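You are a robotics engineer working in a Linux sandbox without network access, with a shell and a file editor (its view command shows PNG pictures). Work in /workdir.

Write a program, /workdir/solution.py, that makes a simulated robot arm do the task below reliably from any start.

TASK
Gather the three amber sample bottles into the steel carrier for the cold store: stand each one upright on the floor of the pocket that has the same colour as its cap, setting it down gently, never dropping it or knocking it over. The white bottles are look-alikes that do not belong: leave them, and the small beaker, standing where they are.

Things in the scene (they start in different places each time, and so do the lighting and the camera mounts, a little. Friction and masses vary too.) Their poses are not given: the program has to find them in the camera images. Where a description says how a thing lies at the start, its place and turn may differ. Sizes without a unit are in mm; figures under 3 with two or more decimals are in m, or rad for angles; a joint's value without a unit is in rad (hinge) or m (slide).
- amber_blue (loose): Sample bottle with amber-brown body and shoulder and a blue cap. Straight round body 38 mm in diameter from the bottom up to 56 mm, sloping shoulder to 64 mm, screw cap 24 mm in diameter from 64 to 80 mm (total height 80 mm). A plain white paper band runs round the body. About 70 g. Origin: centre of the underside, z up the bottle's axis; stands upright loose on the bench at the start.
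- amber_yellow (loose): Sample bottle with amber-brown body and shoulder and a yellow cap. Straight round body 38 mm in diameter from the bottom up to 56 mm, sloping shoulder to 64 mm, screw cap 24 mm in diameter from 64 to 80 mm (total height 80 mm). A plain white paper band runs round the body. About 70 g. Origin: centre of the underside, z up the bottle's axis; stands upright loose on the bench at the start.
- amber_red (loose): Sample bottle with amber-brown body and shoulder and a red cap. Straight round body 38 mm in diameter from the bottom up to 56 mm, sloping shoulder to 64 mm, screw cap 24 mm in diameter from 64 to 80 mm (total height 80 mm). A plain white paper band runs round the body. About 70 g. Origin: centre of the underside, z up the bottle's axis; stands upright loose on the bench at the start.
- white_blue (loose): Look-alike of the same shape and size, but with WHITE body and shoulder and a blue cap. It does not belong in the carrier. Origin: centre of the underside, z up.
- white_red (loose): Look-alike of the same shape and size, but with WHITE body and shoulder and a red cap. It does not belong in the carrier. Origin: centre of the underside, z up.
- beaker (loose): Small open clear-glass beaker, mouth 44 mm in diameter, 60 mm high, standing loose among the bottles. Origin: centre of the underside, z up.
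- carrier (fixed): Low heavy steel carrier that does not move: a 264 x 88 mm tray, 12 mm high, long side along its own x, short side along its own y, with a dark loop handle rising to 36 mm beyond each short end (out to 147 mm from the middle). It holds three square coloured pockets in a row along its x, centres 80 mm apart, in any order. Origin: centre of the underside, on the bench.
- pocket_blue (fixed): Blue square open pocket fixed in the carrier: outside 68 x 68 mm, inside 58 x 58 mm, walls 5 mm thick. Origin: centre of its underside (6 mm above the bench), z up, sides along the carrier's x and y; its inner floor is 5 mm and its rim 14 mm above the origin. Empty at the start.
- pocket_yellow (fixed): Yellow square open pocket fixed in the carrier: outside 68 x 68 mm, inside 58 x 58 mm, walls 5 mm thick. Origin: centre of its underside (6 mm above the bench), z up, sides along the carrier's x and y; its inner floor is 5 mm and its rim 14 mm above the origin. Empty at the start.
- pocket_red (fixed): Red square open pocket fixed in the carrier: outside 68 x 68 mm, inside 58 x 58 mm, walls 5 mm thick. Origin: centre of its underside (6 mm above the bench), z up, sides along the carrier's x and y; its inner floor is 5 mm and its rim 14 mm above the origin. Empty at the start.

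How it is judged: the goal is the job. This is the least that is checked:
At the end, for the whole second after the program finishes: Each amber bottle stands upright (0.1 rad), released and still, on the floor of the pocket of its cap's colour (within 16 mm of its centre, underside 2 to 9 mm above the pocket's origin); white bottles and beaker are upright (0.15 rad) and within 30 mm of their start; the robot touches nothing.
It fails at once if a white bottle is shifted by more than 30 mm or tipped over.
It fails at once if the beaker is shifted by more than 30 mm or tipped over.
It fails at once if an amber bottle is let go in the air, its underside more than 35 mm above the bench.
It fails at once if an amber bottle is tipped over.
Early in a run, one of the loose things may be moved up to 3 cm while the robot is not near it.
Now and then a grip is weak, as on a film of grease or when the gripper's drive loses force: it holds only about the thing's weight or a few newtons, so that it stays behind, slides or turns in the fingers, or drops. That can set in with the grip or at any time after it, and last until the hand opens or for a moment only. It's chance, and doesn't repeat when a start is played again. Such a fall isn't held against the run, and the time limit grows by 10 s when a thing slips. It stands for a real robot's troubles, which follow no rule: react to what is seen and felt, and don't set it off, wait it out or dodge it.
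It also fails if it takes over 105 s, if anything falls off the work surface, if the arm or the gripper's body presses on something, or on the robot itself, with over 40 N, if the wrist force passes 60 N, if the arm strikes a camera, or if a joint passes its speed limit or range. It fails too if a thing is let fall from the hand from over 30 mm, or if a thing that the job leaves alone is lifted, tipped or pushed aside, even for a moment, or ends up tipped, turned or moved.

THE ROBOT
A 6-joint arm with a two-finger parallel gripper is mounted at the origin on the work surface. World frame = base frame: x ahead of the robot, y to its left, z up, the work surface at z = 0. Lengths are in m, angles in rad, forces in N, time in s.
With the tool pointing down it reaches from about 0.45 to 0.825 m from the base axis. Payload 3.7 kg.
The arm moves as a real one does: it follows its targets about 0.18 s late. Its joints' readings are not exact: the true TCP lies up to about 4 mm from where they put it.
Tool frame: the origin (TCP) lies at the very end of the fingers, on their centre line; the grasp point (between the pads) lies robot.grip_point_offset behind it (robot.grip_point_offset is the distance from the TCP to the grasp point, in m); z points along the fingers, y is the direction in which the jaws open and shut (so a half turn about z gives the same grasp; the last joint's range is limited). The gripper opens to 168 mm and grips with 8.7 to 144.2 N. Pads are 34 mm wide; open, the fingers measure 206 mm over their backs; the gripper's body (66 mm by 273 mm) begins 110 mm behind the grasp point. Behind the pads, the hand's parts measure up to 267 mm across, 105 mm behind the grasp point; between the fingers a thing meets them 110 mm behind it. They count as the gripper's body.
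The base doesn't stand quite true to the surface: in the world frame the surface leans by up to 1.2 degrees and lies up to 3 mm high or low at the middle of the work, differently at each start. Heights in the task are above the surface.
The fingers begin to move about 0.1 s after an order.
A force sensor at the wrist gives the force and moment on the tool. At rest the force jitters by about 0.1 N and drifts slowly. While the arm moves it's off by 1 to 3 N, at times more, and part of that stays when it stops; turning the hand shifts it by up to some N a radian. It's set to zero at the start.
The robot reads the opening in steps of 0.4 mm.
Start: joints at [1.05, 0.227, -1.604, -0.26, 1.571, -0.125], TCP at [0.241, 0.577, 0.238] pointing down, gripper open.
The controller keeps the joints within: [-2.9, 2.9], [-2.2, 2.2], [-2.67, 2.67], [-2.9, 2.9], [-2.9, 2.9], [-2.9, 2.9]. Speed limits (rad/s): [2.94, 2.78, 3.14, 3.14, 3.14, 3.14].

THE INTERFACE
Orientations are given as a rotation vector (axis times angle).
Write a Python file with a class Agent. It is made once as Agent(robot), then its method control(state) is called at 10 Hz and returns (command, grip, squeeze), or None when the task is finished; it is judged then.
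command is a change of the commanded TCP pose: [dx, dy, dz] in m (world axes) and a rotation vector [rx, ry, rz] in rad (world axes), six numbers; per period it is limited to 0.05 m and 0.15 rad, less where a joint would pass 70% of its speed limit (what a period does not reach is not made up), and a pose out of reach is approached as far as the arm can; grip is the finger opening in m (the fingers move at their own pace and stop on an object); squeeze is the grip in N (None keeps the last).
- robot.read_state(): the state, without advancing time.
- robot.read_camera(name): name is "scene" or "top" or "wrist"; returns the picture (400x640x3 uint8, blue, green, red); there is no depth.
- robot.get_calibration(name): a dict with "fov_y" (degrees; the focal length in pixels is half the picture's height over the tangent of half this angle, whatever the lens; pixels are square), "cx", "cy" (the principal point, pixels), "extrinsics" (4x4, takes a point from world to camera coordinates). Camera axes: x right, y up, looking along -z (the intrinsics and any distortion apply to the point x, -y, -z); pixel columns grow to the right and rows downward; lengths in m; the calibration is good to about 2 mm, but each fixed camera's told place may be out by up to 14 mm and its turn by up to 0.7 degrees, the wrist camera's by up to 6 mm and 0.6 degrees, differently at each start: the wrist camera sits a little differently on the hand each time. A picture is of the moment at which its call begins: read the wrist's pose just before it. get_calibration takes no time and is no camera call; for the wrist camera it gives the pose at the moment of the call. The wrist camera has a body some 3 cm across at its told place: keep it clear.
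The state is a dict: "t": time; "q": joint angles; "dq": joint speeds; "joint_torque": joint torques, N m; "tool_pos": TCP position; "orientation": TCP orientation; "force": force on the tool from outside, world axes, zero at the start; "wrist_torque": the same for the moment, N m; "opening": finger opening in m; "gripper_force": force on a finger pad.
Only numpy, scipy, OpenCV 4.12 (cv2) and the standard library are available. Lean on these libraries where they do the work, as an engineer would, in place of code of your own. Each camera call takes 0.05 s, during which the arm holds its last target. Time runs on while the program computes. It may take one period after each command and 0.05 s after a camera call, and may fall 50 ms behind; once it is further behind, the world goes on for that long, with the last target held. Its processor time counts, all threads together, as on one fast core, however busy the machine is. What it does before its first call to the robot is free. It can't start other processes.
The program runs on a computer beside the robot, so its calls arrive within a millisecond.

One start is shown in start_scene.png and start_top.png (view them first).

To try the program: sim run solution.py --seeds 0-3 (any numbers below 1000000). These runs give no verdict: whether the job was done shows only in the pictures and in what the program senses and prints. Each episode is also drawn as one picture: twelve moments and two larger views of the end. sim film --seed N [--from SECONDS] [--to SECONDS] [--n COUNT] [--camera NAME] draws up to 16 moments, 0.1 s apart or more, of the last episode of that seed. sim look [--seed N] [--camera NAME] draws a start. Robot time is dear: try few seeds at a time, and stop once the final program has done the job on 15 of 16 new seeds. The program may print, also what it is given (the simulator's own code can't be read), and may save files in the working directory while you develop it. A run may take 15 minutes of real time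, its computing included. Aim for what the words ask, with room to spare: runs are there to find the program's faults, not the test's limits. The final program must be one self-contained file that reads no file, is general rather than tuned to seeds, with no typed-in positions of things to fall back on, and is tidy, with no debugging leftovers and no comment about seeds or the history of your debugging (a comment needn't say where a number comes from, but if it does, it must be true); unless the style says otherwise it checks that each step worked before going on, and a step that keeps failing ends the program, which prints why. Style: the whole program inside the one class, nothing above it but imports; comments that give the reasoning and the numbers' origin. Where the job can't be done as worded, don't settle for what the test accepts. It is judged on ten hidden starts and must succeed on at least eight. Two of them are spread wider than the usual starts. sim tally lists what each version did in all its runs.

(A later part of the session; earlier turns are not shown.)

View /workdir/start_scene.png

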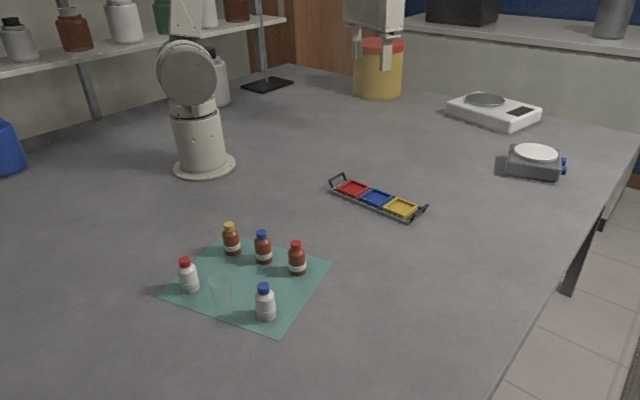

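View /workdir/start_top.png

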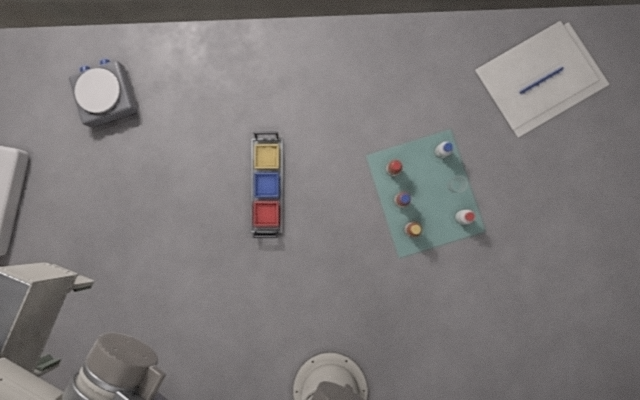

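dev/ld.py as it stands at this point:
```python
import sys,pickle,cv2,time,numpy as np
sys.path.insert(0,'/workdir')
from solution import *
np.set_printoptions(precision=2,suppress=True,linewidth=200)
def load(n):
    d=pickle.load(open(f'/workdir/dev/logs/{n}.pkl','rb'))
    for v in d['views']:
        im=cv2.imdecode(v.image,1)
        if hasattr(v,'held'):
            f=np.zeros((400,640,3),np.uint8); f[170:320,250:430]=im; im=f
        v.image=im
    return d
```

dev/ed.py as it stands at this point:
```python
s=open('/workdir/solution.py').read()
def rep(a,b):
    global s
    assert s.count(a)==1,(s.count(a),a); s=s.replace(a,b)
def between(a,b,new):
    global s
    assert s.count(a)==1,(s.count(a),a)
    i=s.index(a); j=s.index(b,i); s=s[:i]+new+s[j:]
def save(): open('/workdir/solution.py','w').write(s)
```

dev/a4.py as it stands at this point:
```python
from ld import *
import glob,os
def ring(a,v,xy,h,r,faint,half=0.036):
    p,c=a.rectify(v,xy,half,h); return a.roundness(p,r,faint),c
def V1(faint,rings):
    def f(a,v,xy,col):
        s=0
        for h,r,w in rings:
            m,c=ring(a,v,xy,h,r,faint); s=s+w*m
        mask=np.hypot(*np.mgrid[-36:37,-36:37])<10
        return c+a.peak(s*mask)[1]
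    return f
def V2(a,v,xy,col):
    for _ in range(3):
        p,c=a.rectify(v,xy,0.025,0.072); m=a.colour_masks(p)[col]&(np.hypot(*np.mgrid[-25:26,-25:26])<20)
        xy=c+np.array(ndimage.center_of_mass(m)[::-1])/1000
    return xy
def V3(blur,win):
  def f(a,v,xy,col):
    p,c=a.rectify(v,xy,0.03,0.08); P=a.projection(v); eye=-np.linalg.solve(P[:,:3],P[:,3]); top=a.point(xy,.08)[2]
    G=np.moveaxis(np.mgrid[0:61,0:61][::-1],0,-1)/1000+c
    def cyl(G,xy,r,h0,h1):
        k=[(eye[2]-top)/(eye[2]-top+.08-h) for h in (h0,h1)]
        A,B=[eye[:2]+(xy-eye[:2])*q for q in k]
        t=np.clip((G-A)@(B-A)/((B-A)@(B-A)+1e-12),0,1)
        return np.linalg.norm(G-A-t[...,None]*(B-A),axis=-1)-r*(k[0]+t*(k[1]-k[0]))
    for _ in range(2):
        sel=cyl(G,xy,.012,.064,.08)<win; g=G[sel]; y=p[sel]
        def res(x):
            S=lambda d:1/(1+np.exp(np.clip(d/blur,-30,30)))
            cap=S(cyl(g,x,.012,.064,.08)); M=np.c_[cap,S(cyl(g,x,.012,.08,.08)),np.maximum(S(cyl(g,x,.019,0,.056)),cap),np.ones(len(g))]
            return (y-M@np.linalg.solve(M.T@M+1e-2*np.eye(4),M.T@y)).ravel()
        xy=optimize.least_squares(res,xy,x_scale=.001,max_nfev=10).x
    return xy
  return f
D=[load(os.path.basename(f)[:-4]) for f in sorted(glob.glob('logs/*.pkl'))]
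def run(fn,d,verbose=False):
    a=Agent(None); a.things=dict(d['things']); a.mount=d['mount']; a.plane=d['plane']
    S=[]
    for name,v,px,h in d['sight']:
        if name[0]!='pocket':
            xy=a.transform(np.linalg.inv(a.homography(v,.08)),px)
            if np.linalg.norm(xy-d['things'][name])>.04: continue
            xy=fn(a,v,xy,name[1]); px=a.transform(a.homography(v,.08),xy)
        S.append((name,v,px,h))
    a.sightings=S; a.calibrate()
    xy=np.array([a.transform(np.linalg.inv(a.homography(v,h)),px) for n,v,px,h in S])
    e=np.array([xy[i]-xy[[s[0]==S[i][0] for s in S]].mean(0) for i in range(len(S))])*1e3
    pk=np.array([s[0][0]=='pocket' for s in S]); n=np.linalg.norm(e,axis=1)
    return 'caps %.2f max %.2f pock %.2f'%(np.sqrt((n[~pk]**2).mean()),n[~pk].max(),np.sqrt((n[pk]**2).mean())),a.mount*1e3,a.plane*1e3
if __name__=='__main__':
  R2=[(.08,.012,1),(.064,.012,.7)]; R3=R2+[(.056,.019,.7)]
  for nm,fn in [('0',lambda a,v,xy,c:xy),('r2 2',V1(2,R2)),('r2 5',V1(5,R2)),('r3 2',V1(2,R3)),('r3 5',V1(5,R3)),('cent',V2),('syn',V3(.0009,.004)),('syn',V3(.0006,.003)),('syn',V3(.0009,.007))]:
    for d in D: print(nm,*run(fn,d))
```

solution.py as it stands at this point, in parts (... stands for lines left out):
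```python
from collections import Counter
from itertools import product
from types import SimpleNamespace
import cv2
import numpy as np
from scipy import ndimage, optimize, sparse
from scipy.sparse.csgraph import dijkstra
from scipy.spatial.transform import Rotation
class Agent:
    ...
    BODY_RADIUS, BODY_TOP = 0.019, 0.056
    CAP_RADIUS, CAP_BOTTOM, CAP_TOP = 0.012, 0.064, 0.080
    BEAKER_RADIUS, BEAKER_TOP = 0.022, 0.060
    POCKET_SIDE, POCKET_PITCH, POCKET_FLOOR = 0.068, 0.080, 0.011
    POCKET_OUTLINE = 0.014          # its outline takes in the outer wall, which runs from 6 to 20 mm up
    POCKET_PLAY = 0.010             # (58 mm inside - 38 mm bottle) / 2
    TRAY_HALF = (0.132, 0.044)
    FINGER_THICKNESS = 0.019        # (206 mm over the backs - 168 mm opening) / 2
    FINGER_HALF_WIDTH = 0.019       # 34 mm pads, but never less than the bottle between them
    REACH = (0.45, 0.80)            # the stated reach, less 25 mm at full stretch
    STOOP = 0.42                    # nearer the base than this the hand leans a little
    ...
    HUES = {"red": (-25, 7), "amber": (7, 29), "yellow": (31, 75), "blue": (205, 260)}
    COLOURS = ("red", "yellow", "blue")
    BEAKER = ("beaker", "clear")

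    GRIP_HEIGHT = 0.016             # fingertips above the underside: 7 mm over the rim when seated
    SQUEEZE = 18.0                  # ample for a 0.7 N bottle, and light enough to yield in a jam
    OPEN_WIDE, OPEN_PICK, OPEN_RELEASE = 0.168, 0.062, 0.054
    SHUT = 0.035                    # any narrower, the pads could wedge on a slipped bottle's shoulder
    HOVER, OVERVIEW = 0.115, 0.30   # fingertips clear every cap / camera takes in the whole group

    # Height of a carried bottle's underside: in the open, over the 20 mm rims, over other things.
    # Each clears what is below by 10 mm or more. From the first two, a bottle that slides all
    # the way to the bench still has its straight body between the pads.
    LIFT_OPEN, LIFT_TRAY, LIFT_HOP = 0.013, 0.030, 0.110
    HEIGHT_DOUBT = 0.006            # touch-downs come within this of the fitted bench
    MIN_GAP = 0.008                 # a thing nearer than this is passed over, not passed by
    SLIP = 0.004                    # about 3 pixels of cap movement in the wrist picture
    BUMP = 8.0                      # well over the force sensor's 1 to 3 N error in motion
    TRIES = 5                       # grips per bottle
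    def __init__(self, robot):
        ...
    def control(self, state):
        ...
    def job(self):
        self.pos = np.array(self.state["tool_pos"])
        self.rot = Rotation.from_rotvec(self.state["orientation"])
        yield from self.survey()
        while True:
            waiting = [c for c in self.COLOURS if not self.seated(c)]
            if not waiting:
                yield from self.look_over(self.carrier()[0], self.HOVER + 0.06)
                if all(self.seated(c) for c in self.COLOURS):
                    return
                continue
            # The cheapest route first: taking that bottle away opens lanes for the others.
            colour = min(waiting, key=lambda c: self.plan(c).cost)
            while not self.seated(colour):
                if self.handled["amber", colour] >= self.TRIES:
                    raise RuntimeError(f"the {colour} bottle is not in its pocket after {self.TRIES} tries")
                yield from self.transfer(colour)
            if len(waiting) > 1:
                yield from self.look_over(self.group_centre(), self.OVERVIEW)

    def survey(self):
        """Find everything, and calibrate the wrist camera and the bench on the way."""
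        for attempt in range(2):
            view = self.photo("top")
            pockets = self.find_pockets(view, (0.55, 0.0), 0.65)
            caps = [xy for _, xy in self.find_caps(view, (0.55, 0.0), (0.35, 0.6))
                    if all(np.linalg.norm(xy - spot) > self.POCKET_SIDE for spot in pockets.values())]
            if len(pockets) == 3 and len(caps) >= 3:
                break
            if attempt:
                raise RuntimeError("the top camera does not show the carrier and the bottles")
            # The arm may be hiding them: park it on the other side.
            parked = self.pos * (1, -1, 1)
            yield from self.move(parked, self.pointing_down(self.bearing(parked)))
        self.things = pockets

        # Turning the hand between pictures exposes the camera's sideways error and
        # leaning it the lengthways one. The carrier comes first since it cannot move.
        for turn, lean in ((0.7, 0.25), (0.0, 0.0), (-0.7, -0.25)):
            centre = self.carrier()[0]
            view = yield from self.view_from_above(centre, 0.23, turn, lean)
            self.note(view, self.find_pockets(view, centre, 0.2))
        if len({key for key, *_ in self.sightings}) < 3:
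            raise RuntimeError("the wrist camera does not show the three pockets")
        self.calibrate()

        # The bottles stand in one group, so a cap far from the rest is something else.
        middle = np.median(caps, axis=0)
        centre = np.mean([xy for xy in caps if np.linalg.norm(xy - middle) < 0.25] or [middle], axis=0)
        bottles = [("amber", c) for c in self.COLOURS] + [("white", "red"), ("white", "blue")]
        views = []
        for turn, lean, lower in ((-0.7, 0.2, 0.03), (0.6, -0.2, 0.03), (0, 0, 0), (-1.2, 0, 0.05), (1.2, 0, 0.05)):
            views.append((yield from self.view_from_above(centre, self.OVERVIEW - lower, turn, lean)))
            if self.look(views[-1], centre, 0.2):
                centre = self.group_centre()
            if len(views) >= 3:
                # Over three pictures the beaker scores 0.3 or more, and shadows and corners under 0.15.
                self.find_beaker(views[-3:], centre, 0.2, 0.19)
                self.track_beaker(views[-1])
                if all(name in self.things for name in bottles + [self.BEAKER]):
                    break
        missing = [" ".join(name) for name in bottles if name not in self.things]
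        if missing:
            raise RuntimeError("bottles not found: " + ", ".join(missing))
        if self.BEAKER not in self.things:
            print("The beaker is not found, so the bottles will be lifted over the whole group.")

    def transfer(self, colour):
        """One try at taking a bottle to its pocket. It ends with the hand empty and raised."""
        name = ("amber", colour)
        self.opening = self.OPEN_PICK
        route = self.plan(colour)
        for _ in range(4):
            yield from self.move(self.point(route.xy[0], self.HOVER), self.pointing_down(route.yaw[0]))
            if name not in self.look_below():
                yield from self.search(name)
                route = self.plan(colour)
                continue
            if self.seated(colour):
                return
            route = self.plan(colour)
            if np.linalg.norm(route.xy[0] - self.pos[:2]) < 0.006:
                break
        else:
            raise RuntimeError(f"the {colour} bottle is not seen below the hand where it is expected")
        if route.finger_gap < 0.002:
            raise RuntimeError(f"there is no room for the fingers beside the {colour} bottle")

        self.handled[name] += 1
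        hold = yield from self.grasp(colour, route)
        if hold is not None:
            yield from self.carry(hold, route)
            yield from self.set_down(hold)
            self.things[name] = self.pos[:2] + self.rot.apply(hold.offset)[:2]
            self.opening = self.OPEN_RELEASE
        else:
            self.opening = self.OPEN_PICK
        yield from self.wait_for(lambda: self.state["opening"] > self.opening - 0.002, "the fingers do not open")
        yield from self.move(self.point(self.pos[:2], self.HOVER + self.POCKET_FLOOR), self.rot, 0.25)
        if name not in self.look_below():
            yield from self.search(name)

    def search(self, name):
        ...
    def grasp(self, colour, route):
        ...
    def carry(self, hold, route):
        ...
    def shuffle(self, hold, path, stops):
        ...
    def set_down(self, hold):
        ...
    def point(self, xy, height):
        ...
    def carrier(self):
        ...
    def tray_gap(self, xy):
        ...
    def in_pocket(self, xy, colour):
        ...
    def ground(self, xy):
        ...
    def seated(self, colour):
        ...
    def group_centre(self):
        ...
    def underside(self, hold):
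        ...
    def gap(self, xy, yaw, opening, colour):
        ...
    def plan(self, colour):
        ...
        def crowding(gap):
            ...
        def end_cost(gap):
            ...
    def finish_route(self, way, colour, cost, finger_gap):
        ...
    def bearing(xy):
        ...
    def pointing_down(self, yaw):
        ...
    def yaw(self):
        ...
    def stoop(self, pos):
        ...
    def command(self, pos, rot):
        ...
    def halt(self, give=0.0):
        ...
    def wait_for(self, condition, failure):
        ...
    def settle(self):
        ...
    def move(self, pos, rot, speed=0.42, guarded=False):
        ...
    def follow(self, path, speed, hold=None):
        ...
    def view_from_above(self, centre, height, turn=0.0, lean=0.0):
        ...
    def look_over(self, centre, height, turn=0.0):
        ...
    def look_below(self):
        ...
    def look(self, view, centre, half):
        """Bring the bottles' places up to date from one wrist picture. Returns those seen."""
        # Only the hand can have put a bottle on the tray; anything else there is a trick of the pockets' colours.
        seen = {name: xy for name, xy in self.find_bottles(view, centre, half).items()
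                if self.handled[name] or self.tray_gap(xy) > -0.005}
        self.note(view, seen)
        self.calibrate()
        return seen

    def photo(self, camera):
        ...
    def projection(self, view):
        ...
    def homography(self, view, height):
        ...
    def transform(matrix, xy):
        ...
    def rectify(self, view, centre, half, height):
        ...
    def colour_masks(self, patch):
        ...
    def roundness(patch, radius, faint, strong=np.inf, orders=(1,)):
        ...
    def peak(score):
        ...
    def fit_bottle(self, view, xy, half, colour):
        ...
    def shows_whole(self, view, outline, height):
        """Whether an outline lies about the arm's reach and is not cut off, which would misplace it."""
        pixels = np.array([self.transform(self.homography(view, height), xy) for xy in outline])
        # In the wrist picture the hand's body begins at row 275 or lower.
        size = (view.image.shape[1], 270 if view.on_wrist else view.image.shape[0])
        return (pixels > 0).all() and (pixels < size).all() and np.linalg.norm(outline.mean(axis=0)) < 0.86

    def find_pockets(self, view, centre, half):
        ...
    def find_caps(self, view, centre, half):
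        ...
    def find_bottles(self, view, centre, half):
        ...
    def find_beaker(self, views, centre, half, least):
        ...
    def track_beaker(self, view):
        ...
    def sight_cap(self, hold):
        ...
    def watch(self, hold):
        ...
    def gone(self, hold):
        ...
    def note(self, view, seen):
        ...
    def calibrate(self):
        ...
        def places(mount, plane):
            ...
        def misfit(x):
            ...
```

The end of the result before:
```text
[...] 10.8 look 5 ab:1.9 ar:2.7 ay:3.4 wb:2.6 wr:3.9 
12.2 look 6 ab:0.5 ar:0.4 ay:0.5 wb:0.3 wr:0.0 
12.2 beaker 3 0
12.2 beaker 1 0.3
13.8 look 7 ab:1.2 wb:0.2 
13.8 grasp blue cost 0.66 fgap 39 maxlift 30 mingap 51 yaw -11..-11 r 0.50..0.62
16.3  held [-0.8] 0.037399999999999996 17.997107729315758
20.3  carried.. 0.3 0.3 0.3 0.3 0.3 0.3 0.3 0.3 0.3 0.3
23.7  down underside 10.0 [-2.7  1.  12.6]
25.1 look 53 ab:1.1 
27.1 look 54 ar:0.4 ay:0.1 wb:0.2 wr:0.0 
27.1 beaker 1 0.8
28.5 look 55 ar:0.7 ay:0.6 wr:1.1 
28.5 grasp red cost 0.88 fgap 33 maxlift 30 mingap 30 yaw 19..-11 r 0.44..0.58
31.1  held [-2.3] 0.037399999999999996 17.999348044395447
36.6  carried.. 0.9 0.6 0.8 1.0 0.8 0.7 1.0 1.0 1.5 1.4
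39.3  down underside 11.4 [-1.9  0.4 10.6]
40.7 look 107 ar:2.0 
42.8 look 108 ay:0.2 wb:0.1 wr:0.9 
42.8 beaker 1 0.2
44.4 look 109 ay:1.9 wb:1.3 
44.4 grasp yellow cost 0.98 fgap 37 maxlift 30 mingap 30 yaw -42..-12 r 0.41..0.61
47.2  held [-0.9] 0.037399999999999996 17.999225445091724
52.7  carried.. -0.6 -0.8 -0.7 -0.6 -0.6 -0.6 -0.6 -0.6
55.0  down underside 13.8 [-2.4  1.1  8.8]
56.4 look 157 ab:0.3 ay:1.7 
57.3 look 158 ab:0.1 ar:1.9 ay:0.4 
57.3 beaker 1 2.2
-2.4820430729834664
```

```bash
cd /workdir/dev; python3 - <<'E'
from ld import *
o=[]
for f,i,k in (('61727',48,('amber','yellow')),('61727',110,('white','red')),('61727',111,('amber','red')),('64813',30,('amber','yellow'))):
    v=load(f)['views'][i]; a=Agent(None); a.things,a.mount,a.plane=v.tag[2:]; xy=a.find_bottles(v,*v.tag[0])[k]
    print(k,a.fit_bottle(v,xy,.004,k[1])[0],a.tray_gap(xy),[ (c,round(a.fit_bottle(v,p,.012,c)[0],2)) for c,p in a.find_caps(v,*v.tag[0])])
    im=v.image.copy(); cv2.circle(im,tuple(a.transform(a.homography(v,.08),xy).astype(int)),4,(0,255,0),-1); o.append(im[:300])
cv2.imwrite('../m.png',np.vstack([np.hstack(o[:2]),np.hstack(o[2:])]))
E
```

View /workdir/m.png

```text
('amber', 'yellow') 0.2339169681072235 -0.019 [('red', 0.33), ('yellow', 0.23)]
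('white', 'red') 0.22904515266418457 -0.019 [('red', 0.23), ('blue', 0.45)]
('amber', 'red') 0.24721238017082214 -0.019 [('red', 0.25), ('red', 0.45), ('blue', 0.46)]
('amber', 'yellow') 0.24307984113693237 -0.0118748389042239 [('red', 0.44), ('yellow', 0.24)]
```

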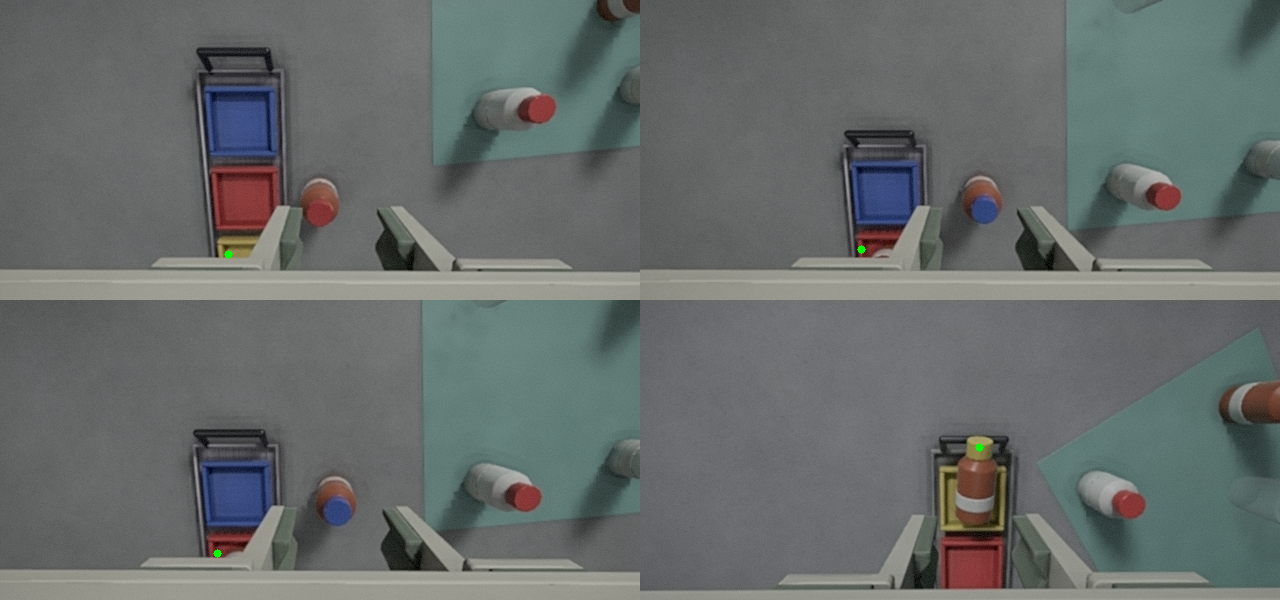

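```bash
cd /workdir/dev; python3 - <<'E'
from ed import *
between("        # Only the hand can have put a bottle","        self.note(view, seen)\n        self.calibrate()\n        return seen","""        # A pocket's corner can pass for a cap, so on the tray a bottle is believed only where the hand left it.
        seen = {name: xy for name, xy in self.find_bottles(view, centre, half).items()
                if self.tray_gap(xy) > -0.005
                or (self.handled[name] and np.linalg.norm(xy - self.things[name]) < 0.025)}
""")
rep("begins at row 275 or lower","begins at about row 270 to 300, by how the camera sits")
rep("270 if view.on_wrist","265 if view.on_wrist")
between("        while True:\n            waiting","    def survey(",'''        for _ in range(2):
            while waiting := [c for c in self.COLOURS if not self.seated(c)]:
                # The cheapest route first: taking that bottle away opens lanes for the others.
                colour = min(waiting, key=lambda c: self.plan(c).cost)
                while not self.seated(colour):
                    yield from self.transfer(colour)
                if len(waiting) > 1:
                    yield from self.look_over(self.group_centre(), self.OVERVIEW)
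            seen = yield from self.look_over(self.carrier()[0], self.CARRIER_VIEW)
            for colour in self.COLOURS:
                if ("amber", colour) not in seen:
                    yield from self.search(("amber", colour))
            if all(self.seated(c) for c in self.COLOURS):
                return
        raise RuntimeError("the last look does not show every bottle in its pocket")

''')
rep("""        self.opening = self.OPEN_PICK
        route = self.plan(colour)
        for _ in range(4):""","""        if self.handled[name] >= self.TRIES:
            raise RuntimeError(f"the {colour} bottle is not in its pocket after {self.TRIES} tries")
        route = self.plan(colour)
        for _ in range(4):
            self.opening = self.OPEN_PICK""")
rep("self.view_from_above(centre, 0.23, turn, lean)","self.view_from_above(centre, self.CARRIER_VIEW, turn, lean)")
rep("    HOVER, OVERVIEW = 0.115, 0.30   # fingertips clear every cap / camera takes in the whole group\n","""    HOVER = 0.115                   # the fingertips clear every cap, also one in a pocket at 91 mm
    CARRIER_VIEW, OVERVIEW = 0.23, 0.30     # the wrist camera takes in the carrier, or the whole group
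""")
save()
E
sed -n 25,300p ../solution.py
```

```bash
cd /workdir; sed -n 300,580p solution.py; awk 'length>120' solution.py; wc -l solution.py
```

```text

    # Sizes from the task's description.
    BODY_RADIUS, BODY_TOP = 0.019, 0.056
    CAP_RADIUS, CAP_BOTTOM, CAP_TOP = 0.012, 0.064, 0.080
    BEAKER_RADIUS, BEAKER_TOP = 0.022, 0.060
    POCKET_SIDE, POCKET_PITCH, POCKET_FLOOR = 0.068, 0.080, 0.011
    POCKET_OUTLINE = 0.014          # its outline takes in the outer wall, which runs from 6 to 20 mm up
    POCKET_PLAY = 0.010             # (58 mm inside - 38 mm bottle) / 2
    TRAY_HALF = (0.132, 0.044)
    FINGER_THICKNESS = 0.019        # (206 mm over the backs - 168 mm opening) / 2
    FINGER_HALF_WIDTH = 0.019       # 34 mm pads, but never less than the bottle between them
    REACH = (0.45, 0.80)            # the stated reach, less 25 mm at full stretch
    STOOP = 0.42                    # nearer the base than this the hand leans a little

    # Hue in degrees. Pictures show red at 0, amber at 10 to 21, yellow at 38 to 53
    # and blue at 224 to 229; the limits lie between these.
    HUES = {"red": (-25, 7), "amber": (7, 29), "yellow": (31, 75), "blue": (205, 260)}
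    COLOURS = ("red", "yellow", "blue")
    BEAKER = ("beaker", "clear")

    GRIP_HEIGHT = 0.016             # fingertips above the underside: 7 mm over the rim when seated
    SQUEEZE = 18.0                  # ample for a 0.7 N bottle, and light enough to yield in a jam
    OPEN_WIDE, OPEN_PICK, OPEN_RELEASE = 0.168, 0.062, 0.054
    SHUT = 0.035                    # any narrower, the pads could wedge on a slipped bottle's shoulder
    HOVER = 0.115                   # the fingertips clear every cap, also one in a pocket at 91 mm
    CARRIER_VIEW, OVERVIEW = 0.23, 0.30     # the wrist camera takes in the carrier, or the whole group

    # Height of a carried bottle's underside: in the open, over the 20 mm rims, over other things.
    # Each clears what is below by 10 mm or more. From the first two, a bottle that slides all
    # the way to the bench still has its straight body between the pads.
    LIFT_OPEN, LIFT_TRAY, LIFT_HOP = 0.013, 0.030, 0.110
    HEIGHT_DOUBT = 0.006            # touch-downs come within this of the fitted bench
    MIN_GAP = 0.008                 # a thing nearer than this is passed over, not passed by
    SLIP = 0.004                    # about 3 pixels of cap movement in the wrist picture
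    BUMP = 8.0                      # well over the force sensor's 1 to 3 N error in motion
    TRIES = 5                       # grips per bottle

    def __init__(self, robot):
        self.robot = robot
        self.state = None
        self.pos = self.rot = None          # commanded TCP pose
        self.opening = self.OPEN_WIDE
        self.mount = np.zeros(6)            # wrist camera's error: turn and shift in its own frame
        self.plane = np.zeros(3)            # bench: z = a x + b y + c
        self.sightings = []                 # ((name, times handled), view, pixel, height)
        self.handled = Counter()            # tries made at each bottle
        self.things = {}                    # (kind, colour) -> xy
        self.script = self.job()

    def control(self, state):
        self.state = state
        try:
            return next(self.script), self.opening, self.SQUEEZE
        except StopIteration:
            print("Done: the three amber bottles stand in their pockets.")
        except RuntimeError as reason:
            print(f"Stopped at {state['t']:.1f} s: {reason}")
        return None

    # ------------------------------------------------------------------ the job

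    def job(self):
        self.pos = np.array(self.state["tool_pos"])
        self.rot = Rotation.from_rotvec(self.state["orientation"])
        yield from self.survey()
        for _ in range(2):
            while waiting := [c for c in self.COLOURS if not self.seated(c)]:
                # The cheapest route first: taking that bottle away opens lanes for the others.
                colour = min(waiting, key=lambda c: self.plan(c).cost)
                while not self.seated(colour):
                    yield from self.transfer(colour)
                if len(waiting) > 1:
                    yield from self.look_over(self.group_centre(), self.OVERVIEW)
            seen = yield from self.look_over(self.carrier()[0], self.CARRIER_VIEW)
            for colour in self.COLOURS:
                if ("amber", colour) not in seen:
                    yield from self.search(("amber", colour))
            if all(self.seated(c) for c in self.COLOURS):
                return
        raise RuntimeError("the last look does not show every bottle in its pocket")

    def survey(self):
        """Find everything, and calibrate the wrist camera and the bench on the way."""
        for attempt in range(2):
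            view = self.photo("top")
            pockets = self.find_pockets(view, (0.55, 0.0), 0.65)
            caps = [xy for _, xy in self.find_caps(view, (0.55, 0.0), (0.35, 0.6))
                    if all(np.linalg.norm(xy - spot) > self.POCKET_SIDE for spot in pockets.values())]
            if len(pockets) == 3 and len(caps) >= 3:
                break
            if attempt:
                raise RuntimeError("the top camera does not show the carrier and the bottles")
            # The arm may be hiding them: park it on the other side.
            parked = self.pos * (1, -1, 1)
            yield from self.move(parked, self.pointing_down(self.bearing(parked)))
        self.things = pockets

        # Turning the hand between pictures exposes the camera's sideways error and
        # leaning it the lengthways one. The carrier comes first since it cannot move.
        for turn, lean in ((0.7, 0.25), (0.0, 0.0), (-0.7, -0.25)):
            centre = self.carrier()[0]
            view = yield from self.view_from_above(centre, self.CARRIER_VIEW, turn, lean)
            self.note(view, self.find_pockets(view, centre, 0.2))
        if len({key for key, *_ in self.sightings}) < 3:
            raise RuntimeError("the wrist camera does not show the three pockets")
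        self.calibrate()

        # The bottles stand in one group, so a cap far from the rest is something else.
        middle = np.median(caps, axis=0)
        centre = np.mean([xy for xy in caps if np.linalg.norm(xy - middle) < 0.25] or [middle], axis=0)
        bottles = [("amber", c) for c in self.COLOURS] + [("white", "red"), ("white", "blue")]
        views = []
        for turn, lean, lower in ((-0.7, 0.2, 0.03), (0.6, -0.2, 0.03), (0, 0, 0), (-1.2, 0, 0.05), (1.2, 0, 0.05)):
            views.append((yield from self.view_from_above(centre, self.OVERVIEW - lower, turn, lean)))
            if self.look(views[-1], centre, 0.2):
                centre = self.group_centre()
            if len(views) >= 3:
                # Over three pictures the beaker scores 0.3 or more, and shadows and corners under 0.15.
                self.find_beaker(views[-3:], centre, 0.2, 0.19)
                self.track_beaker(views[-1])
                if all(name in self.things for name in bottles + [self.BEAKER]):
                    break
        missing = [" ".join(name) for name in bottles if name not in self.things]
        if missing:
            raise RuntimeError("bottles not found: " + ", ".join(missing))
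        if self.BEAKER not in self.things:
            print("The beaker is not found, so the bottles will be lifted over the whole group.")

    def transfer(self, colour):
        """One try at taking a bottle to its pocket. It ends with the hand empty and raised."""
        name = ("amber", colour)
        if self.handled[name] >= self.TRIES:
            raise RuntimeError(f"the {colour} bottle is not in its pocket after {self.TRIES} tries")
        route = self.plan(colour)
        for _ in range(4):
            self.opening = self.OPEN_PICK
            yield from self.move(self.point(route.xy[0], self.HOVER), self.pointing_down(route.yaw[0]))
            if name not in self.look_below():
                yield from self.search(name)
                route = self.plan(colour)
                continue
            if self.seated(colour):
                return
            route = self.plan(colour)
            if np.linalg.norm(route.xy[0] - self.pos[:2]) < 0.006:
                break
        else:
            raise RuntimeError(f"the {colour} bottle is not seen below the hand where it is expected")
        if route.finger_gap < 0.002:
            raise RuntimeError(f"there is no room for the fingers beside the {colour} bottle")

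        self.handled[name] += 1
        hold = yield from self.grasp(colour, route)
        if hold is not None:
            yield from self.carry(hold, route)
            yield from self.set_down(hold)
            self.things[name] = self.pos[:2] + self.rot.apply(hold.offset)[:2]
            self.opening = self.OPEN_RELEASE
        else:
            self.opening = self.OPEN_PICK
        yield from self.wait_for(lambda: self.state["opening"] > self.opening - 0.002, "the fingers do not open")
        yield from self.move(self.point(self.pos[:2], self.HOVER + self.POCKET_FLOOR), self.rot, 0.25)
        if name not in self.look_below():
            yield from self.search(name)

    def search(self, name):
        """Look more widely for a bottle that is not where it was expected."""
        for turn in (0.0, 0.8):
            if name in (yield from self.look_over(self.things[name], self.OVERVIEW - 0.05, turn)):
                return
        raise RuntimeError(f"the {name[1]} bottle is not seen standing; it may have fallen over")

    def grasp(self, colour, route):
        """Close the fingers round the bottle. Returns how it is held, or None if it is not."""
        xy, rot = route.xy[0], self.pointing_down(route.yaw[0])
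        yield from self.move(self.point(xy, self.HOVER - 0.01), rot)
        # Open fingers reach 31 mm beyond the bottle; if that is over the tray they stay above its rims.
        tips = self.GRIP_HEIGHT + (self.POCKET_FLOOR if self.tray_gap(xy) < 0.031 else 0.0)
        goal = self.point(xy, tips)
        if not (yield from self.move(goal, rot, 0.14, guarded=True)):
            print(f"Touched something on the way down to the {colour} bottle.")
            return None
        self.opening = self.SHUT
        for _ in range(10):
            before = self.state["opening"]
            yield np.zeros(6)
            if before < self.OPEN_PICK - 0.005 and abs(self.state["opening"] - before) < 0.0005:
                break
        # The pads centre the bottle only along the jaws, so its place in the hand is measured.
        hold = SimpleNamespace(colour=colour, grip=tips - self.ground(xy), slide=0.0, aside=0.0, slipped=False)
        eye, ray = self.sight_cap(hold)
        if ray is not None and abs(self.state["opening"] - 2 * self.BODY_RADIUS) < 0.002:
            hold.edge = eye + ray * (hold.grip - self.CAP_BOTTOM - eye[2]) / ray[2]
            hold.offset = np.array([hold.edge[0] - self.CAP_RADIUS * np.cos(self.bearing(eye)), 0, 0])
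            if abs(hold.offset[0]) < 0.009:     # within the middle half of the pads
                return hold
        print(f"The {colour} bottle is not squarely in the fingers.")
        return None

    def carry(self, hold, route):
        """Take the bottle over its pocket or, if it slips, to a spot where it can be stood up."""
        # Aim the bottle, not the TCP, at the pocket.
        offset = self.pointing_down(route.yaw[-1]).apply(hold.offset)[:2]
        xy = route.xy - np.linspace(0, 1, len(route.xy))[:, None] * offset
        path = np.column_stack([self.point(xy, route.lift + hold.grip), route.yaw])
        start = np.r_[self.pos, route.yaw[0]]
        if (yield from self.follow(np.vstack([start, path]), np.r_[0.08, route.speed], hold)):
            return
        print(f"The {hold.colour} bottle slipped, was knocked or is weakly held at {self.state['t']:.1f} s.")
        hold.slipped = True
        yield from self.settle()
        if self.gone(hold):
            return
        # With its centre over the tray the bottle is on or above the rims, and can go on to
        # its pocket. Short of that it may have sunk beside them, so it goes to open bench.
        over_tray = self.tray_gap(self.pos[:2]) < 0.001 - self.BODY_RADIUS
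        if over_tray and (yield from self.shuffle(hold, path, [len(path) - 1])):
            return
        if not (yield from self.shuffle(hold, path, np.r_[0, np.flatnonzero(route.clear)])):
            raise RuntimeError(f"the {hold.colour} bottle is jammed, so it is not let go")

    def shuffle(self, hold, path, stops):
        """Slide a slipped bottle slowly along the path to the nearest of the stops. False if it is blocked."""
        here = np.argmin(np.linalg.norm(path[:, :2] - self.pos[:2], axis=1))
        goal = min(stops, key=lambda stop: abs(stop - here))
        if goal == here:
            return True
        way = path[np.linspace(here, goal, abs(goal - here) + 1).round().astype(int)]
        # Low down, the hand stays level so that the pads still steady the bottle.
        # Above other things, it rises by as much as the bottle has sunk.
        way[:, 2] = self.pos[2] + (hold.slide if self.underside(hold) > 2 * self.LIFT_TRAY else 0.0)
        way = np.vstack([np.r_[self.pos, self.yaw()], way])
        return (yield from self.follow(way, np.full(len(way), 0.05)))

    def set_down(self, hold):
        """Lower the bottle until it is felt, or seen, to stand on something."""
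        yield from self.settle()
        if self.gone(hold):
            return
        ground = self.ground(self.pos[:2] + self.rot.apply(hold.offset)[:2])
        # The arm is stiff and stops late, so the last stretch is taken at only 0.5 mm a period.
        # It is longer after a slip, as 6 mm sideways in the pads looks like 15 mm of slide.
        fall = self.underside(hold) - ground - self.HEIGHT_DOUBT - (0.015 if hold.slipped else 0.0)
        if fall > 0.002:
            yield from self.move(self.pos - (0, 0, fall), self.rot, 0.07, guarded=True)
        force, slides = self.state["force"][2], [hold.slide]
        # Any lower and the fingertips would meet the rim; by then the bottle must be standing.
        lowest = self.point(self.pos[:2], ground + self.GRIP_HEIGHT - 0.008)[2]
        while self.pos[2] > lowest:
            yield self.command(self.pos - (0, 0, 0.0005), self.rot)
            if self.watch(hold):
                slides.append(hold.slide)
            # A weak grip passes on no force: the cap is then seen to rise in the hand.
            if self.state["force"][2] - force > 2.5 or max(slides[-2:]) < slides[0] - 0.003:
                break
        yield self.halt()

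    # ------------------------------------------------------------------ the world

    def point(self, xy, height):
        xy = np.asarray(xy)
        z = xy @ self.plane[:2] + self.plane[2] + height
        return np.concatenate([xy, np.asarray(z)[..., None]], axis=-1)

    def carrier(self):
        """The carrier's centre, and its long and short axes as rows."""
        spots = np.array([self.things["pocket", c] for c in self.COLOURS])
        centre = spots.mean(axis=0)
        return centre, np.linalg.svd(spots - centre)[2]

    def tray_gap(self, xy):
        """Gap between the tray and a bottle at xy; negative where they overlap."""
        centre, axes = self.carrier()
        outside = abs((xy - centre) @ axes.T) - self.TRAY_HALF
        return np.linalg.norm(np.maximum(outside, 0), axis=-1) - self.BODY_RADIUS
```

```text

    def in_pocket(self, xy, colour):
        # 3 mm on top of the play allows for the error of measurement.
        local = self.carrier()[1] @ (xy - self.things["pocket", colour])
        return abs(local).max() < self.POCKET_PLAY + 0.003

    def ground(self, xy):
        return self.POCKET_FLOOR if any(self.in_pocket(xy, c) for c in self.COLOURS) else 0.0

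    def seated(self, colour):
        return self.in_pocket(self.things["amber", colour], colour)

    def group_centre(self):
        spots = np.array([xy for (kind, _), xy in self.things.items()
                          if kind != "pocket" and not self.ground(xy)])
        return (spots.min(axis=0) + spots.max(axis=0)) / 2

    def underside(self, hold):
        return self.state["tool_pos"][2] - self.point(self.pos[:2], hold.grip + hold.slide)[2]

    # ------------------------------------------------------------------ planning

    def gap(self, xy, yaw, opening, colour):
        """Least distance from the fingers' outline to anything tall but the bottle being moved."""
        discs = [(spot, self.BEAKER_RADIUS if kind == "beaker" else self.BODY_RADIUS)
                 for (kind, cap), spot in self.things.items()
                 if kind != "pocket" and (kind, cap) != ("amber", colour)]
        # Each handle (132 to 147 mm from the middle, some 60 mm wide) counts as three discs.
        centre, axes = self.carrier()
        discs += [(centre + spot @ axes, 0.011) for spot in np.array([*product((-0.14, 0.14), (-0.026, 0, 0.026))])]
        cos, sin, least = np.cos(yaw), np.sin(yaw), np.inf
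        for spot, radius in discs:
            dx, dy = spot[0] - xy[..., 0], spot[1] - xy[..., 1]
            across = np.maximum(abs(dx * cos + dy * sin) - self.FINGER_HALF_WIDTH, 0)
            along = np.maximum(abs(dy * cos - dx * sin) - opening / 2 - self.FINGER_THICKNESS, 0)
            least = np.minimum(least, np.sqrt(across ** 2 + along ** 2) - radius)
        return least

    def plan(self, colour):
        """Cheapest route to the pocket on a grid of places (10 mm) and turns of the hand (15 degrees)."""
        start, goal, cell = self.things["amber", colour], self.things["pocket", colour], 0.01
        # The grid is centred on the pocket and square with the carrier.
        axes = self.carrier()[1]
        spots = (np.array(list(self.things.values())) - goal) @ axes.T
        low = np.floor((spots.min(axis=0) - 0.1) / cell).astype(int)
        high = np.ceil((spots.max(axis=0) + 0.1) / cell).astype(int)
        grid = goal + cell * np.moveaxis(np.mgrid[low[0]:high[0] + 1, low[1]:high[1] + 1], 0, -1) @ axes
        # A little over half a turn holds every grasp, and keeps the last joint far from its limits.
        square = self.bearing(axes[0])
        yaws = square + np.radians(np.arange(-360, 361, 15))
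        yaws = yaws[abs(yaws - self.bearing(start + goal)) < np.radians(100)]

        def crowding(gap):
            return np.maximum(1 - gap / 0.04, 0) ** 2

        # Cost per metre: 1 in the open, more near things and over the tray, far more over things.
        gap = self.gap(grid[:, :, None], yaws, 2 * self.BODY_RADIUS, colour)
        tray, radius = self.tray_gap(grid)[..., None], np.linalg.norm(grid, axis=-1, keepdims=True)
        inner = min(self.REACH[0], np.linalg.norm(start), np.linalg.norm(goal)) - 0.01
        beyond = np.maximum(np.maximum(inner - radius, radius - self.REACH[1]), 0)
        rate = 1 + 6 * crowding(gap) + 25 * (gap < self.MIN_GAP + 0.003)
        # The jaws should cross the tray's side squarely: a bottle that slips onto it then leans on a pad.
        rate += 3 * (tray < 0.015) + np.interp(tray, (0.015, 0.045), (25, 0)) * np.sin(yaws - square) ** 2
        # The stated reach is approximate: 10 mm beyond it costs little, 30 mm more than any detour.
        rate += (beyond / 0.01) ** 4
        node = np.arange(rate.size).reshape(rate.shape)
        edges = []
        for step in ((1, 0, 0), (0, 1, 0), (1, 1, 0), (1, -1, 0), (0, 0, 1)):
            a = tuple(slice(max(-s, 0), n - max(s, 0)) for s, n in zip(step, rate.shape))
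            b = tuple(slice(max(s, 0), n - max(-s, 0)) for s, n in zip(step, rate.shape))
            # Travel should be along the jaws, above all at the tray: a bottle that has slipped
            # is then pushed upright by a pad and cannot topple out between the two.
            dx, dy = cell * np.array(step[:2]) @ axes
            sideways = (dx * np.cos(yaws) + dy * np.sin(yaws)) * np.where(tray[a[:2]] < 0.035, 8, 2.5)
            length = 0.025 if step[2] else np.sqrt(dx ** 2 + dy ** 2 + sideways ** 2)
            edges.append((node[a], node[b], (rate[a] + rate[b]) / 2 * length))

        # An extra node joins all the possible grasps, each at the cost of its closeness to neighbours.
        def end_cost(gap):
            return 0.4 * crowding(gap) + 5 * (gap < 0.005) + 50 * (gap < 0.002)

        pick_gap = self.gap(start, yaws, self.OPEN_PICK, colour)
        first = node[tuple(np.round(axes @ (start - goal) / cell).astype(int) - low)]
        edges.append((np.full(len(yaws), rate.size), first,
                      1e-6 + end_cost(pick_gap) + 0.03 * abs(yaws - self.yaw())))
        tails, heads, costs = (np.concatenate([edge[k].ravel() for edge in edges]) for k in range(3))
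        graph = sparse.csr_matrix((costs, (tails, heads)), shape=(rate.size + 1,) * 2)
        cost, previous = dijkstra(graph, directed=False, indices=rate.size, return_predecessors=True)
        ends = node[tuple(-low)]
        total = cost[ends] + end_cost(self.gap(goal, yaws, self.OPEN_RELEASE, colour))
        chain = [ends[np.argmin(total)]]
        while previous[chain[-1]] != rate.size:
            chain.append(previous[chain[-1]])
        i, j, k = np.unravel_index(chain[::-1], rate.shape)
        way = np.vstack([np.r_[start, yaws[k[0]]], np.column_stack([grid[i, j], yaws[k]])])
        return self.finish_route(way, colour, total.min(), pick_gap[k[0]])

    def finish_route(self, way, colour, cost, finger_gap):
        """Smooth the grid path, then give it heights and speeds from the gaps it really has."""
        way = ndimage.zoom(way, (4, 1), order=1, mode="nearest")
        padded = np.pad(way, ((16, 16), (0, 0)), "reflect", reflect_type="odd")
        way = ndimage.gaussian_filter1d(padded, 5, axis=0, radius=16)[16:-16]
        xy, yaw = way[:, :2], way[:, 2]
        gap, tray = self.gap(xy, yaw, 2 * self.BODY_RADIUS, colour), self.tray_gap(xy)
        if self.BEAKER not in self.things:
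            gap[np.linalg.norm(xy - self.group_centre(), axis=1) < 0.22] = 0
        needed = np.select([gap < self.MIN_GAP, tray < 0.012], [self.LIFT_HOP, self.LIFT_TRAY], self.LIFT_OPEN)
        run = np.r_[0, np.cumsum(np.linalg.norm(np.diff(xy, axis=0), axis=1))]
        lift = (needed - abs(run[:, None] - run)).max(axis=1)       # ramps of 45 degrees
        # The arm's lag cuts corners in proportion to speed, so narrow places are taken slowly.
        # So is the tray's side: a bottle that sinks there runs into it until the arm has stopped.
        speed = np.minimum(np.interp(gap, (0.01, 0.05), (0.07, 0.18)),
                           np.interp(tray, (-0.018, -0.012, 0.012, 0.05), (0.06, 0.03, 0.03, 0.18)))
        clear = (tray > 0.035) & (gap > self.MIN_GAP) & (self.gap(xy, yaw, self.OPEN_PICK, colour) > 0.005)
        return SimpleNamespace(xy=xy, yaw=yaw, lift=lift, speed=speed, clear=clear, cost=cost, finger_gap=finger_gap)

    # ------------------------------------------------------------------ motion

    @staticmethod
    def bearing(xy):
        return np.arctan2(xy[1], xy[0])

    def pointing_down(self, yaw):
        """Square to the bench, so that a bottle is neither gripped nor set down on its edge."""
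        return Rotation.from_rotvec((self.plane[1], -self.plane[0], 0)) * Rotation.from_euler("xz", (np.pi, yaw))

    def yaw(self):
        return self.bearing(self.rot.apply((1, 0, 0)))

    def stoop(self, pos):
        """A slight lean that keeps the wrist, some 0.35 m above the fingertips, away from the base.

        Without it the elbow would fold to its limit at about 0.405 m from the base's axis.
        """
        radius = np.hypot(*pos[:2])
        return Rotation.from_rotvec(np.array([-pos[1], pos[0], 0]) / radius * max(self.STOOP - radius, 0) / 0.35)

    def command(self, pos, rot):
        turn = self.stoop(pos) * rot * (self.stoop(self.pos) * self.rot).inv()
        change = np.r_[pos - self.pos, turn.as_rotvec()]
        self.pos, self.rot = np.array(pos), rot
        return change

    def halt(self, give=0.0):
        """Take the target back to where the lagging arm has got to, and give way from there."""
        return self.command(self.state["tool_pos"] + give, self.rot)

    def wait_for(self, condition, failure):
        for _ in range(20):
            if condition():
                return
            yield np.zeros(6)
        raise RuntimeError(failure)

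    def settle(self):
        yield np.zeros(6)
        yield from self.wait_for(lambda: abs(self.state["dq"]).max() < 0.02, "the arm does not come to rest")

    def move(self, pos, rot, speed=0.42, guarded=False):
        """Move in an arc about the base, easing in and out. False if a guarded move touched something."""
        for _ in range(3):
            start, first = self.pos, self.rot
            turn = (rot * first.inv()).as_rotvec()
            polar = np.array([(np.hypot(*p[:2]), self.bearing(p), p[2]) for p in (start, pos)])
            length = np.linalg.norm((polar[1] - polar[0]) * (1, polar[:, 0].max(), 1))
            # A cosine ease peaks at pi/2 times its mean speed; 1.2 rad/s is within the limit per period.
            duration = max(np.pi / 2 * max(length / speed, np.linalg.norm(turn) / 1.2), 2 * np.sqrt(length))
            force = self.state["force"]
            for share in (1 - np.cos(np.linspace(0, np.pi, int(duration / 0.1) + 2)[1:])) / 2:
                radius, angle, z = polar[0] + share * (polar[1] - polar[0])
                yield self.command((radius * np.cos(angle), radius * np.sin(angle), z),
                                   Rotation.from_rotvec(share * turn) * first)
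                if guarded and np.linalg.norm(self.state["force"] - force) > self.BUMP:
                    yield self.halt()
                    return False
            yield from self.settle()
            reached = self.stoop(self.state["tool_pos"]).inv() * Rotation.from_rotvec(self.state["orientation"])
            if np.linalg.norm(self.state["tool_pos"] - pos) < 0.004 and (reached * rot.inv()).magnitude() < 0.02:
                return True
            # What the controller cut short is not made up, so start again from where the arm is.
            self.pos, self.rot = np.array(self.state["tool_pos"]), reached
        raise RuntimeError(f"the arm does not reach {np.round(pos, 3)}")

    def follow(self, path, speed, hold=None):
        """Follow rows of (x, y, z, yaw). Stops and returns False on a bump, a slip or a fading grip."""
        # Counting a radian as 0.22 m keeps turns within the limit per period.
        steps = np.linalg.norm(np.diff(path, axis=0) * (1, 1, 1, 0.22), axis=1)
        run = np.r_[0, np.cumsum(steps + 1e-9)]
        speed = np.r_[0.02, speed[1:-1], 0.02]
        speed = np.sqrt((speed ** 2 + 2 * 0.35 * abs(run[:, None] - run)).min(axis=1))     # 0.35 m/s^2
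        times = np.r_[0, np.cumsum(np.diff(run) * 2 / (speed[1:] + speed[:-1]))]
        period = 0.15 if hold else 0.1      # a picture adds 0.05 s to each period
        forces = [self.state["force"]]
        for t in np.arange(period, times[-1] + period, period):
            *pos, yaw = (np.interp(t, times, column) for column in path.T)
            yield self.command(pos, self.pointing_down(yaw))
            slipped = hold and not (self.watch(hold) and max(abs(hold.slide), hold.aside) < self.SLIP
                                    and self.state["gripper_force"] > self.SQUEEZE / 2)
            # The sensor's zero wanders as the hand turns, so only a recent change counts.
            push = (self.state["force"] - forces[-6:][0]) * (1, 1, 0)
            forces.append(self.state["force"])
            if np.linalg.norm(push) > self.BUMP:
                yield self.halt(0.005 * push / np.linalg.norm(push))
                return False
            if slipped:
                yield self.halt()
                return False
        return True

    # ------------------------------------------------------------------ looking

    def view_from_above(self, centre, height, turn=0.0, lean=0.0):
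        """Take a wrist picture with centre in the middle of what the hand does not hide."""
        rot = self.pointing_down(self.bearing(centre) + turn) * Rotation.from_euler("x", lean)
        # The camera sits about 85 mm along the tool's x; the hand hides the near quarter of its picture.
        pos = self.point(centre, 0.04) - rot.apply((0.055, 0, height - 0.04))
        radius = np.hypot(*pos[:2])
        pos[:2] *= np.clip(radius, self.REACH[0] + 0.01, self.REACH[1] - 0.03) / radius
        self.opening = self.OPEN_WIDE
        yield from self.move(pos, rot)
        return self.photo("wrist")

    def look_over(self, centre, height, turn=0.0):
        view = yield from self.view_from_above(centre, height, turn)
        seen = self.look(view, centre, 0.2)
        self.track_beaker(view)
        return seen

    def look_below(self):
        return self.look(self.photo("wrist"), self.pos[:2], 0.15)

    def look(self, view, centre, half):
        """Bring the bottles' places up to date from one wrist picture. Returns those seen."""
        # A pocket's corner can pass for a cap, so on the tray a bottle is believed only where the hand left it.
        seen = {name: xy for name, xy in self.find_bottles(view, centre, half).items()
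                if self.tray_gap(xy) > -0.005
                or (self.handled[name] and np.linalg.norm(xy - self.things[name]) < 0.025)}
        self.note(view, seen)
        self.calibrate()
        return seen

    def photo(self, camera):
        lens = self.robot.get_calibration(camera)
        self.state = self.robot.read_state()
        image = self.robot.read_camera(camera)
        focal = image.shape[0] / 2 / np.tan(np.radians(lens["fov_y"]) / 2)
        intrinsics = np.array([[focal, 0, -lens["cx"]], [0, -focal, -lens["cy"]], [0, 0, -1]])
        return SimpleNamespace(image=image, intrinsics=intrinsics, extrinsics=np.array(lens["extrinsics"]),
                               on_wrist=camera == "wrist", state=self.state)

    def projection(self, view):
        mount = self.mount if view.on_wrist else np.zeros(6)
        return view.intrinsics @ np.column_stack([cv2.Rodrigues(mount[:3])[0], mount[3:]]) @ view.extrinsics

    def homography(self, view, height):
        """Takes world (x, y, 1) at the given height to the picture."""
        return self.projection(view) @ np.array([[1, 0, 0], [0, 1, 0], self.plane + (0, 0, height), [0, 0, 1]])

    @staticmethod
    def transform(matrix, xy):
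        mapped = matrix @ np.r_[xy, 1]
        return mapped[:2] / mapped[2]

    def rectify(self, view, centre, half, height):
        """The picture redrawn on a level at that height, at 1 mm a pixel, and its corner's xy."""
        half = np.broadcast_to(half, 2)
        corner = np.asarray(centre) - half
        to_world = np.array([[0.001, 0, corner[0]], [0, 0.001, corner[1]], [0, 0, 1]])
        patch = cv2.warpPerspective(view.image, self.homography(view, height) @ to_world,
                                    tuple(np.round(half * 2000).astype(int) + 1),
                                    flags=cv2.WARP_INVERSE_MAP | cv2.INTER_LINEAR, borderMode=cv2.BORDER_REPLICATE)
        return cv2.GaussianBlur(patch.astype(np.float32), (0, 0), 0.9), corner

    def colour_masks(self, patch):
        hue, saturation, value = cv2.split(cv2.cvtColor(patch / 255, cv2.COLOR_BGR2HSV))
        hue = np.where(hue > 300, hue - 360, hue)
        # Glare takes the colours' saturation down to about 0.35; the bench's stays below 0.15.
        vivid = (saturation > 0.22) & (value > 0.12)
        return {name: vivid & (hue > low) & (hue <= high) for name, (low, high) in self.HUES.items()}

    @staticmethod
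794 solution.py
```

```bash
cd /workdir/dev; python3 - <<'E'
from ed import *
rep("""            turn = (rot * first.inv()).as_rotvec()
""","""            # The turn about the upright is kept apart, so that it never goes through the last joint's limit.
            spin = np.array([0, 0, self.bearing(rot.apply((1, 0, 0))) - self.yaw()])
            tilt = (rot * (Rotation.from_rotvec(spin) * first).inv()).as_rotvec()
""")
rep("np.linalg.norm(turn) / 1.2","np.linalg.norm(spin + tilt) / 1.2")
rep("Rotation.from_rotvec(share * turn) * first)","Rotation.from_rotvec(share * tilt) * Rotation.from_rotvec(share * spin) * first)")
rep("force > 2.5 or","force > 3.5 or")
rep("""            # A weak grip passes on no force: the cap is then seen to rise in the hand.
""","""            # 3.5 N is beyond the sensor's error. A weak grip passes on less: the cap then rises in the hand.
""")
rep("""            view = self.photo("top")
""","""            # The windows searched take in all the bench that the arm can reach ahead of it.
            view = self.photo("top")
""")
rep("self.find_pockets(view, (0.55, 0.0), 0.65)","self.find_pockets(view, (0.5, 0.0), (0.4, 0.7))")
rep("self.find_caps(view, (0.55, 0.0), (0.35, 0.6))","self.find_caps(view, (0.5, 0.0), (0.4, 0.7))")
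rep("# It is longer after a slip, as 6 mm sideways in the pads looks like 15 mm of slide.","# It is longer after a slip, as 6 mm across the pads looks to the camera like 15 mm of slide.")
rep("# Each handle (132 to 147 mm from the middle, some 60 mm wide) counts","# Each handle (132 to 147 mm from the middle, some 60 mm wide in the pictures) counts")
save()
E
python3 - <<'E'
from ld import *
d=load('06289'); v=d['views'][0]; a=Agent(None); out=[]
for i in list(range(1,7))+list(range(9,29)):
    v.image=cv2.imread(f'../pics/look_{i}.png'); P=a.find_pockets(v,(.5,0),(.4,.7))
    out.append((len(P),len([1 for _,xy in a.find_caps(v,(.5,0),(.4,.7)) if all(np.linalg.norm(xy-s)>.068 for s in P.values())])))
print(out)
E
cd ..; awk 'length>120' solution.py; sim run solution.py --seeds 200-207
```

```text
[(3, 5), (3, 5), (3, 5), (3, 5), (3, 5), (3, 5), (3, 5), (3, 5), (3, 5), (3, 5), (3, 5), (3, 5), (3, 5), (3, 5), (3, 5), (3, 5), (3, 5), (3, 5), (3, 5), (3, 5), (3, 5), (3, 5), (3, 5), (3, 5), (3, 5), (3, 5)]
seed 200: ran (56.56 s, 0.41 s of it while the program computed)
  peaks (forces smoothed over 0.04 s; joint_speed as a share of its limit): {'wrist_N': 13.47, 'joint_speed': 0.45}
  printed:
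    Done: the three amber bottles stand in their pockets.
seed 201: ran (72.68 s, 0.33 s of it while the program computed)
  peaks (forces smoothed over 0.04 s; joint_speed as a share of its limit): {'wrist_N': 11.66, 'joint_speed': 0.45}
  printed:
    The blue bottle slipped, was knocked or is weakly held at 50.9 s.
    Done: the three amber bottles stand in their pockets.
seed 202: ran (59.83 s, 0.58 s of it while the program computed)
  peaks (forces smoothed over 0.04 s; joint_speed as a share of its limit): {'wrist_N': 11.27, 'joint_speed': 0.44}
  printed:
    Done: the three amber bottles stand in their pockets.
seed 203: ran (68.57 s, 0.52 s of it while the program computed)
  peaks (forces smoothed over 0.04 s; joint_speed as a share of its limit): {'wrist_N': 11.9, 'joint_speed': 0.45}
  printed:
    The yellow bottle slipped, was knocked or is weakly held at 17.1 s.
    Done: the three amber bottles stand in their pockets.
seed 204: ran (54.08 s, 0.38 s of it while the program computed)
  peaks (forces smoothed over 0.04 s; joint_speed as a share of its limit): {'wrist_N': 13.03, 'joint_speed': 0.46}
  printed:
    Done: the three amber bottles stand in their pockets.
seed 205: ran (58.98 s, 0.43 s of it while the program computed)
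  peaks (forces smoothed over 0.04 s; joint_speed as a share of its limit): {'wrist_N': 11.38, 'joint_speed': 0.44}
  printed:
    Done: the three amber bottles stand in their pockets.
seed 206: ran (74.87 s, 0.52 s of it while the program computed)
  peaks (forces smoothed over 0.04 s; joint_speed as a share of its limit): {'wrist_N': 12.92, 'joint_speed': 0.46}
  printed:
    The yellow bottle slipped, was knocked or is weakly held at 53.9 s.
    Done: the three amber bottles stand in their pockets.
seed 207: ran (57.28 s, 0.53 s of it while the program computed)
  peaks (forces smoothed over 0.04 s; joint_speed as a share of its limit): {'wrist_N': 12.43, 'joint_speed': 0.45}
  printed:
    Done: the three amber bottles stand in their pockets.
seed 200 drawn, picture: /workdir/pics/film_43_200.png
seed 201 drawn, picture: /workdir/pics/film_43_201.png
seed 202 drawn, picture: /workdir/pics/film_43_202.png
seed 203 drawn, picture: /workdir/pics/film_43_203.png
seed 204 drawn, picture: /workdir/pics/film_43_204.png
seed 205 drawn, picture: /workdir/pics/film_43_205.png
seed 206 drawn, picture: /workdir/pics/film_43_206.png
seed 207 drawn, picture: /workdir/pics/film_43_207.png
8 run
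```

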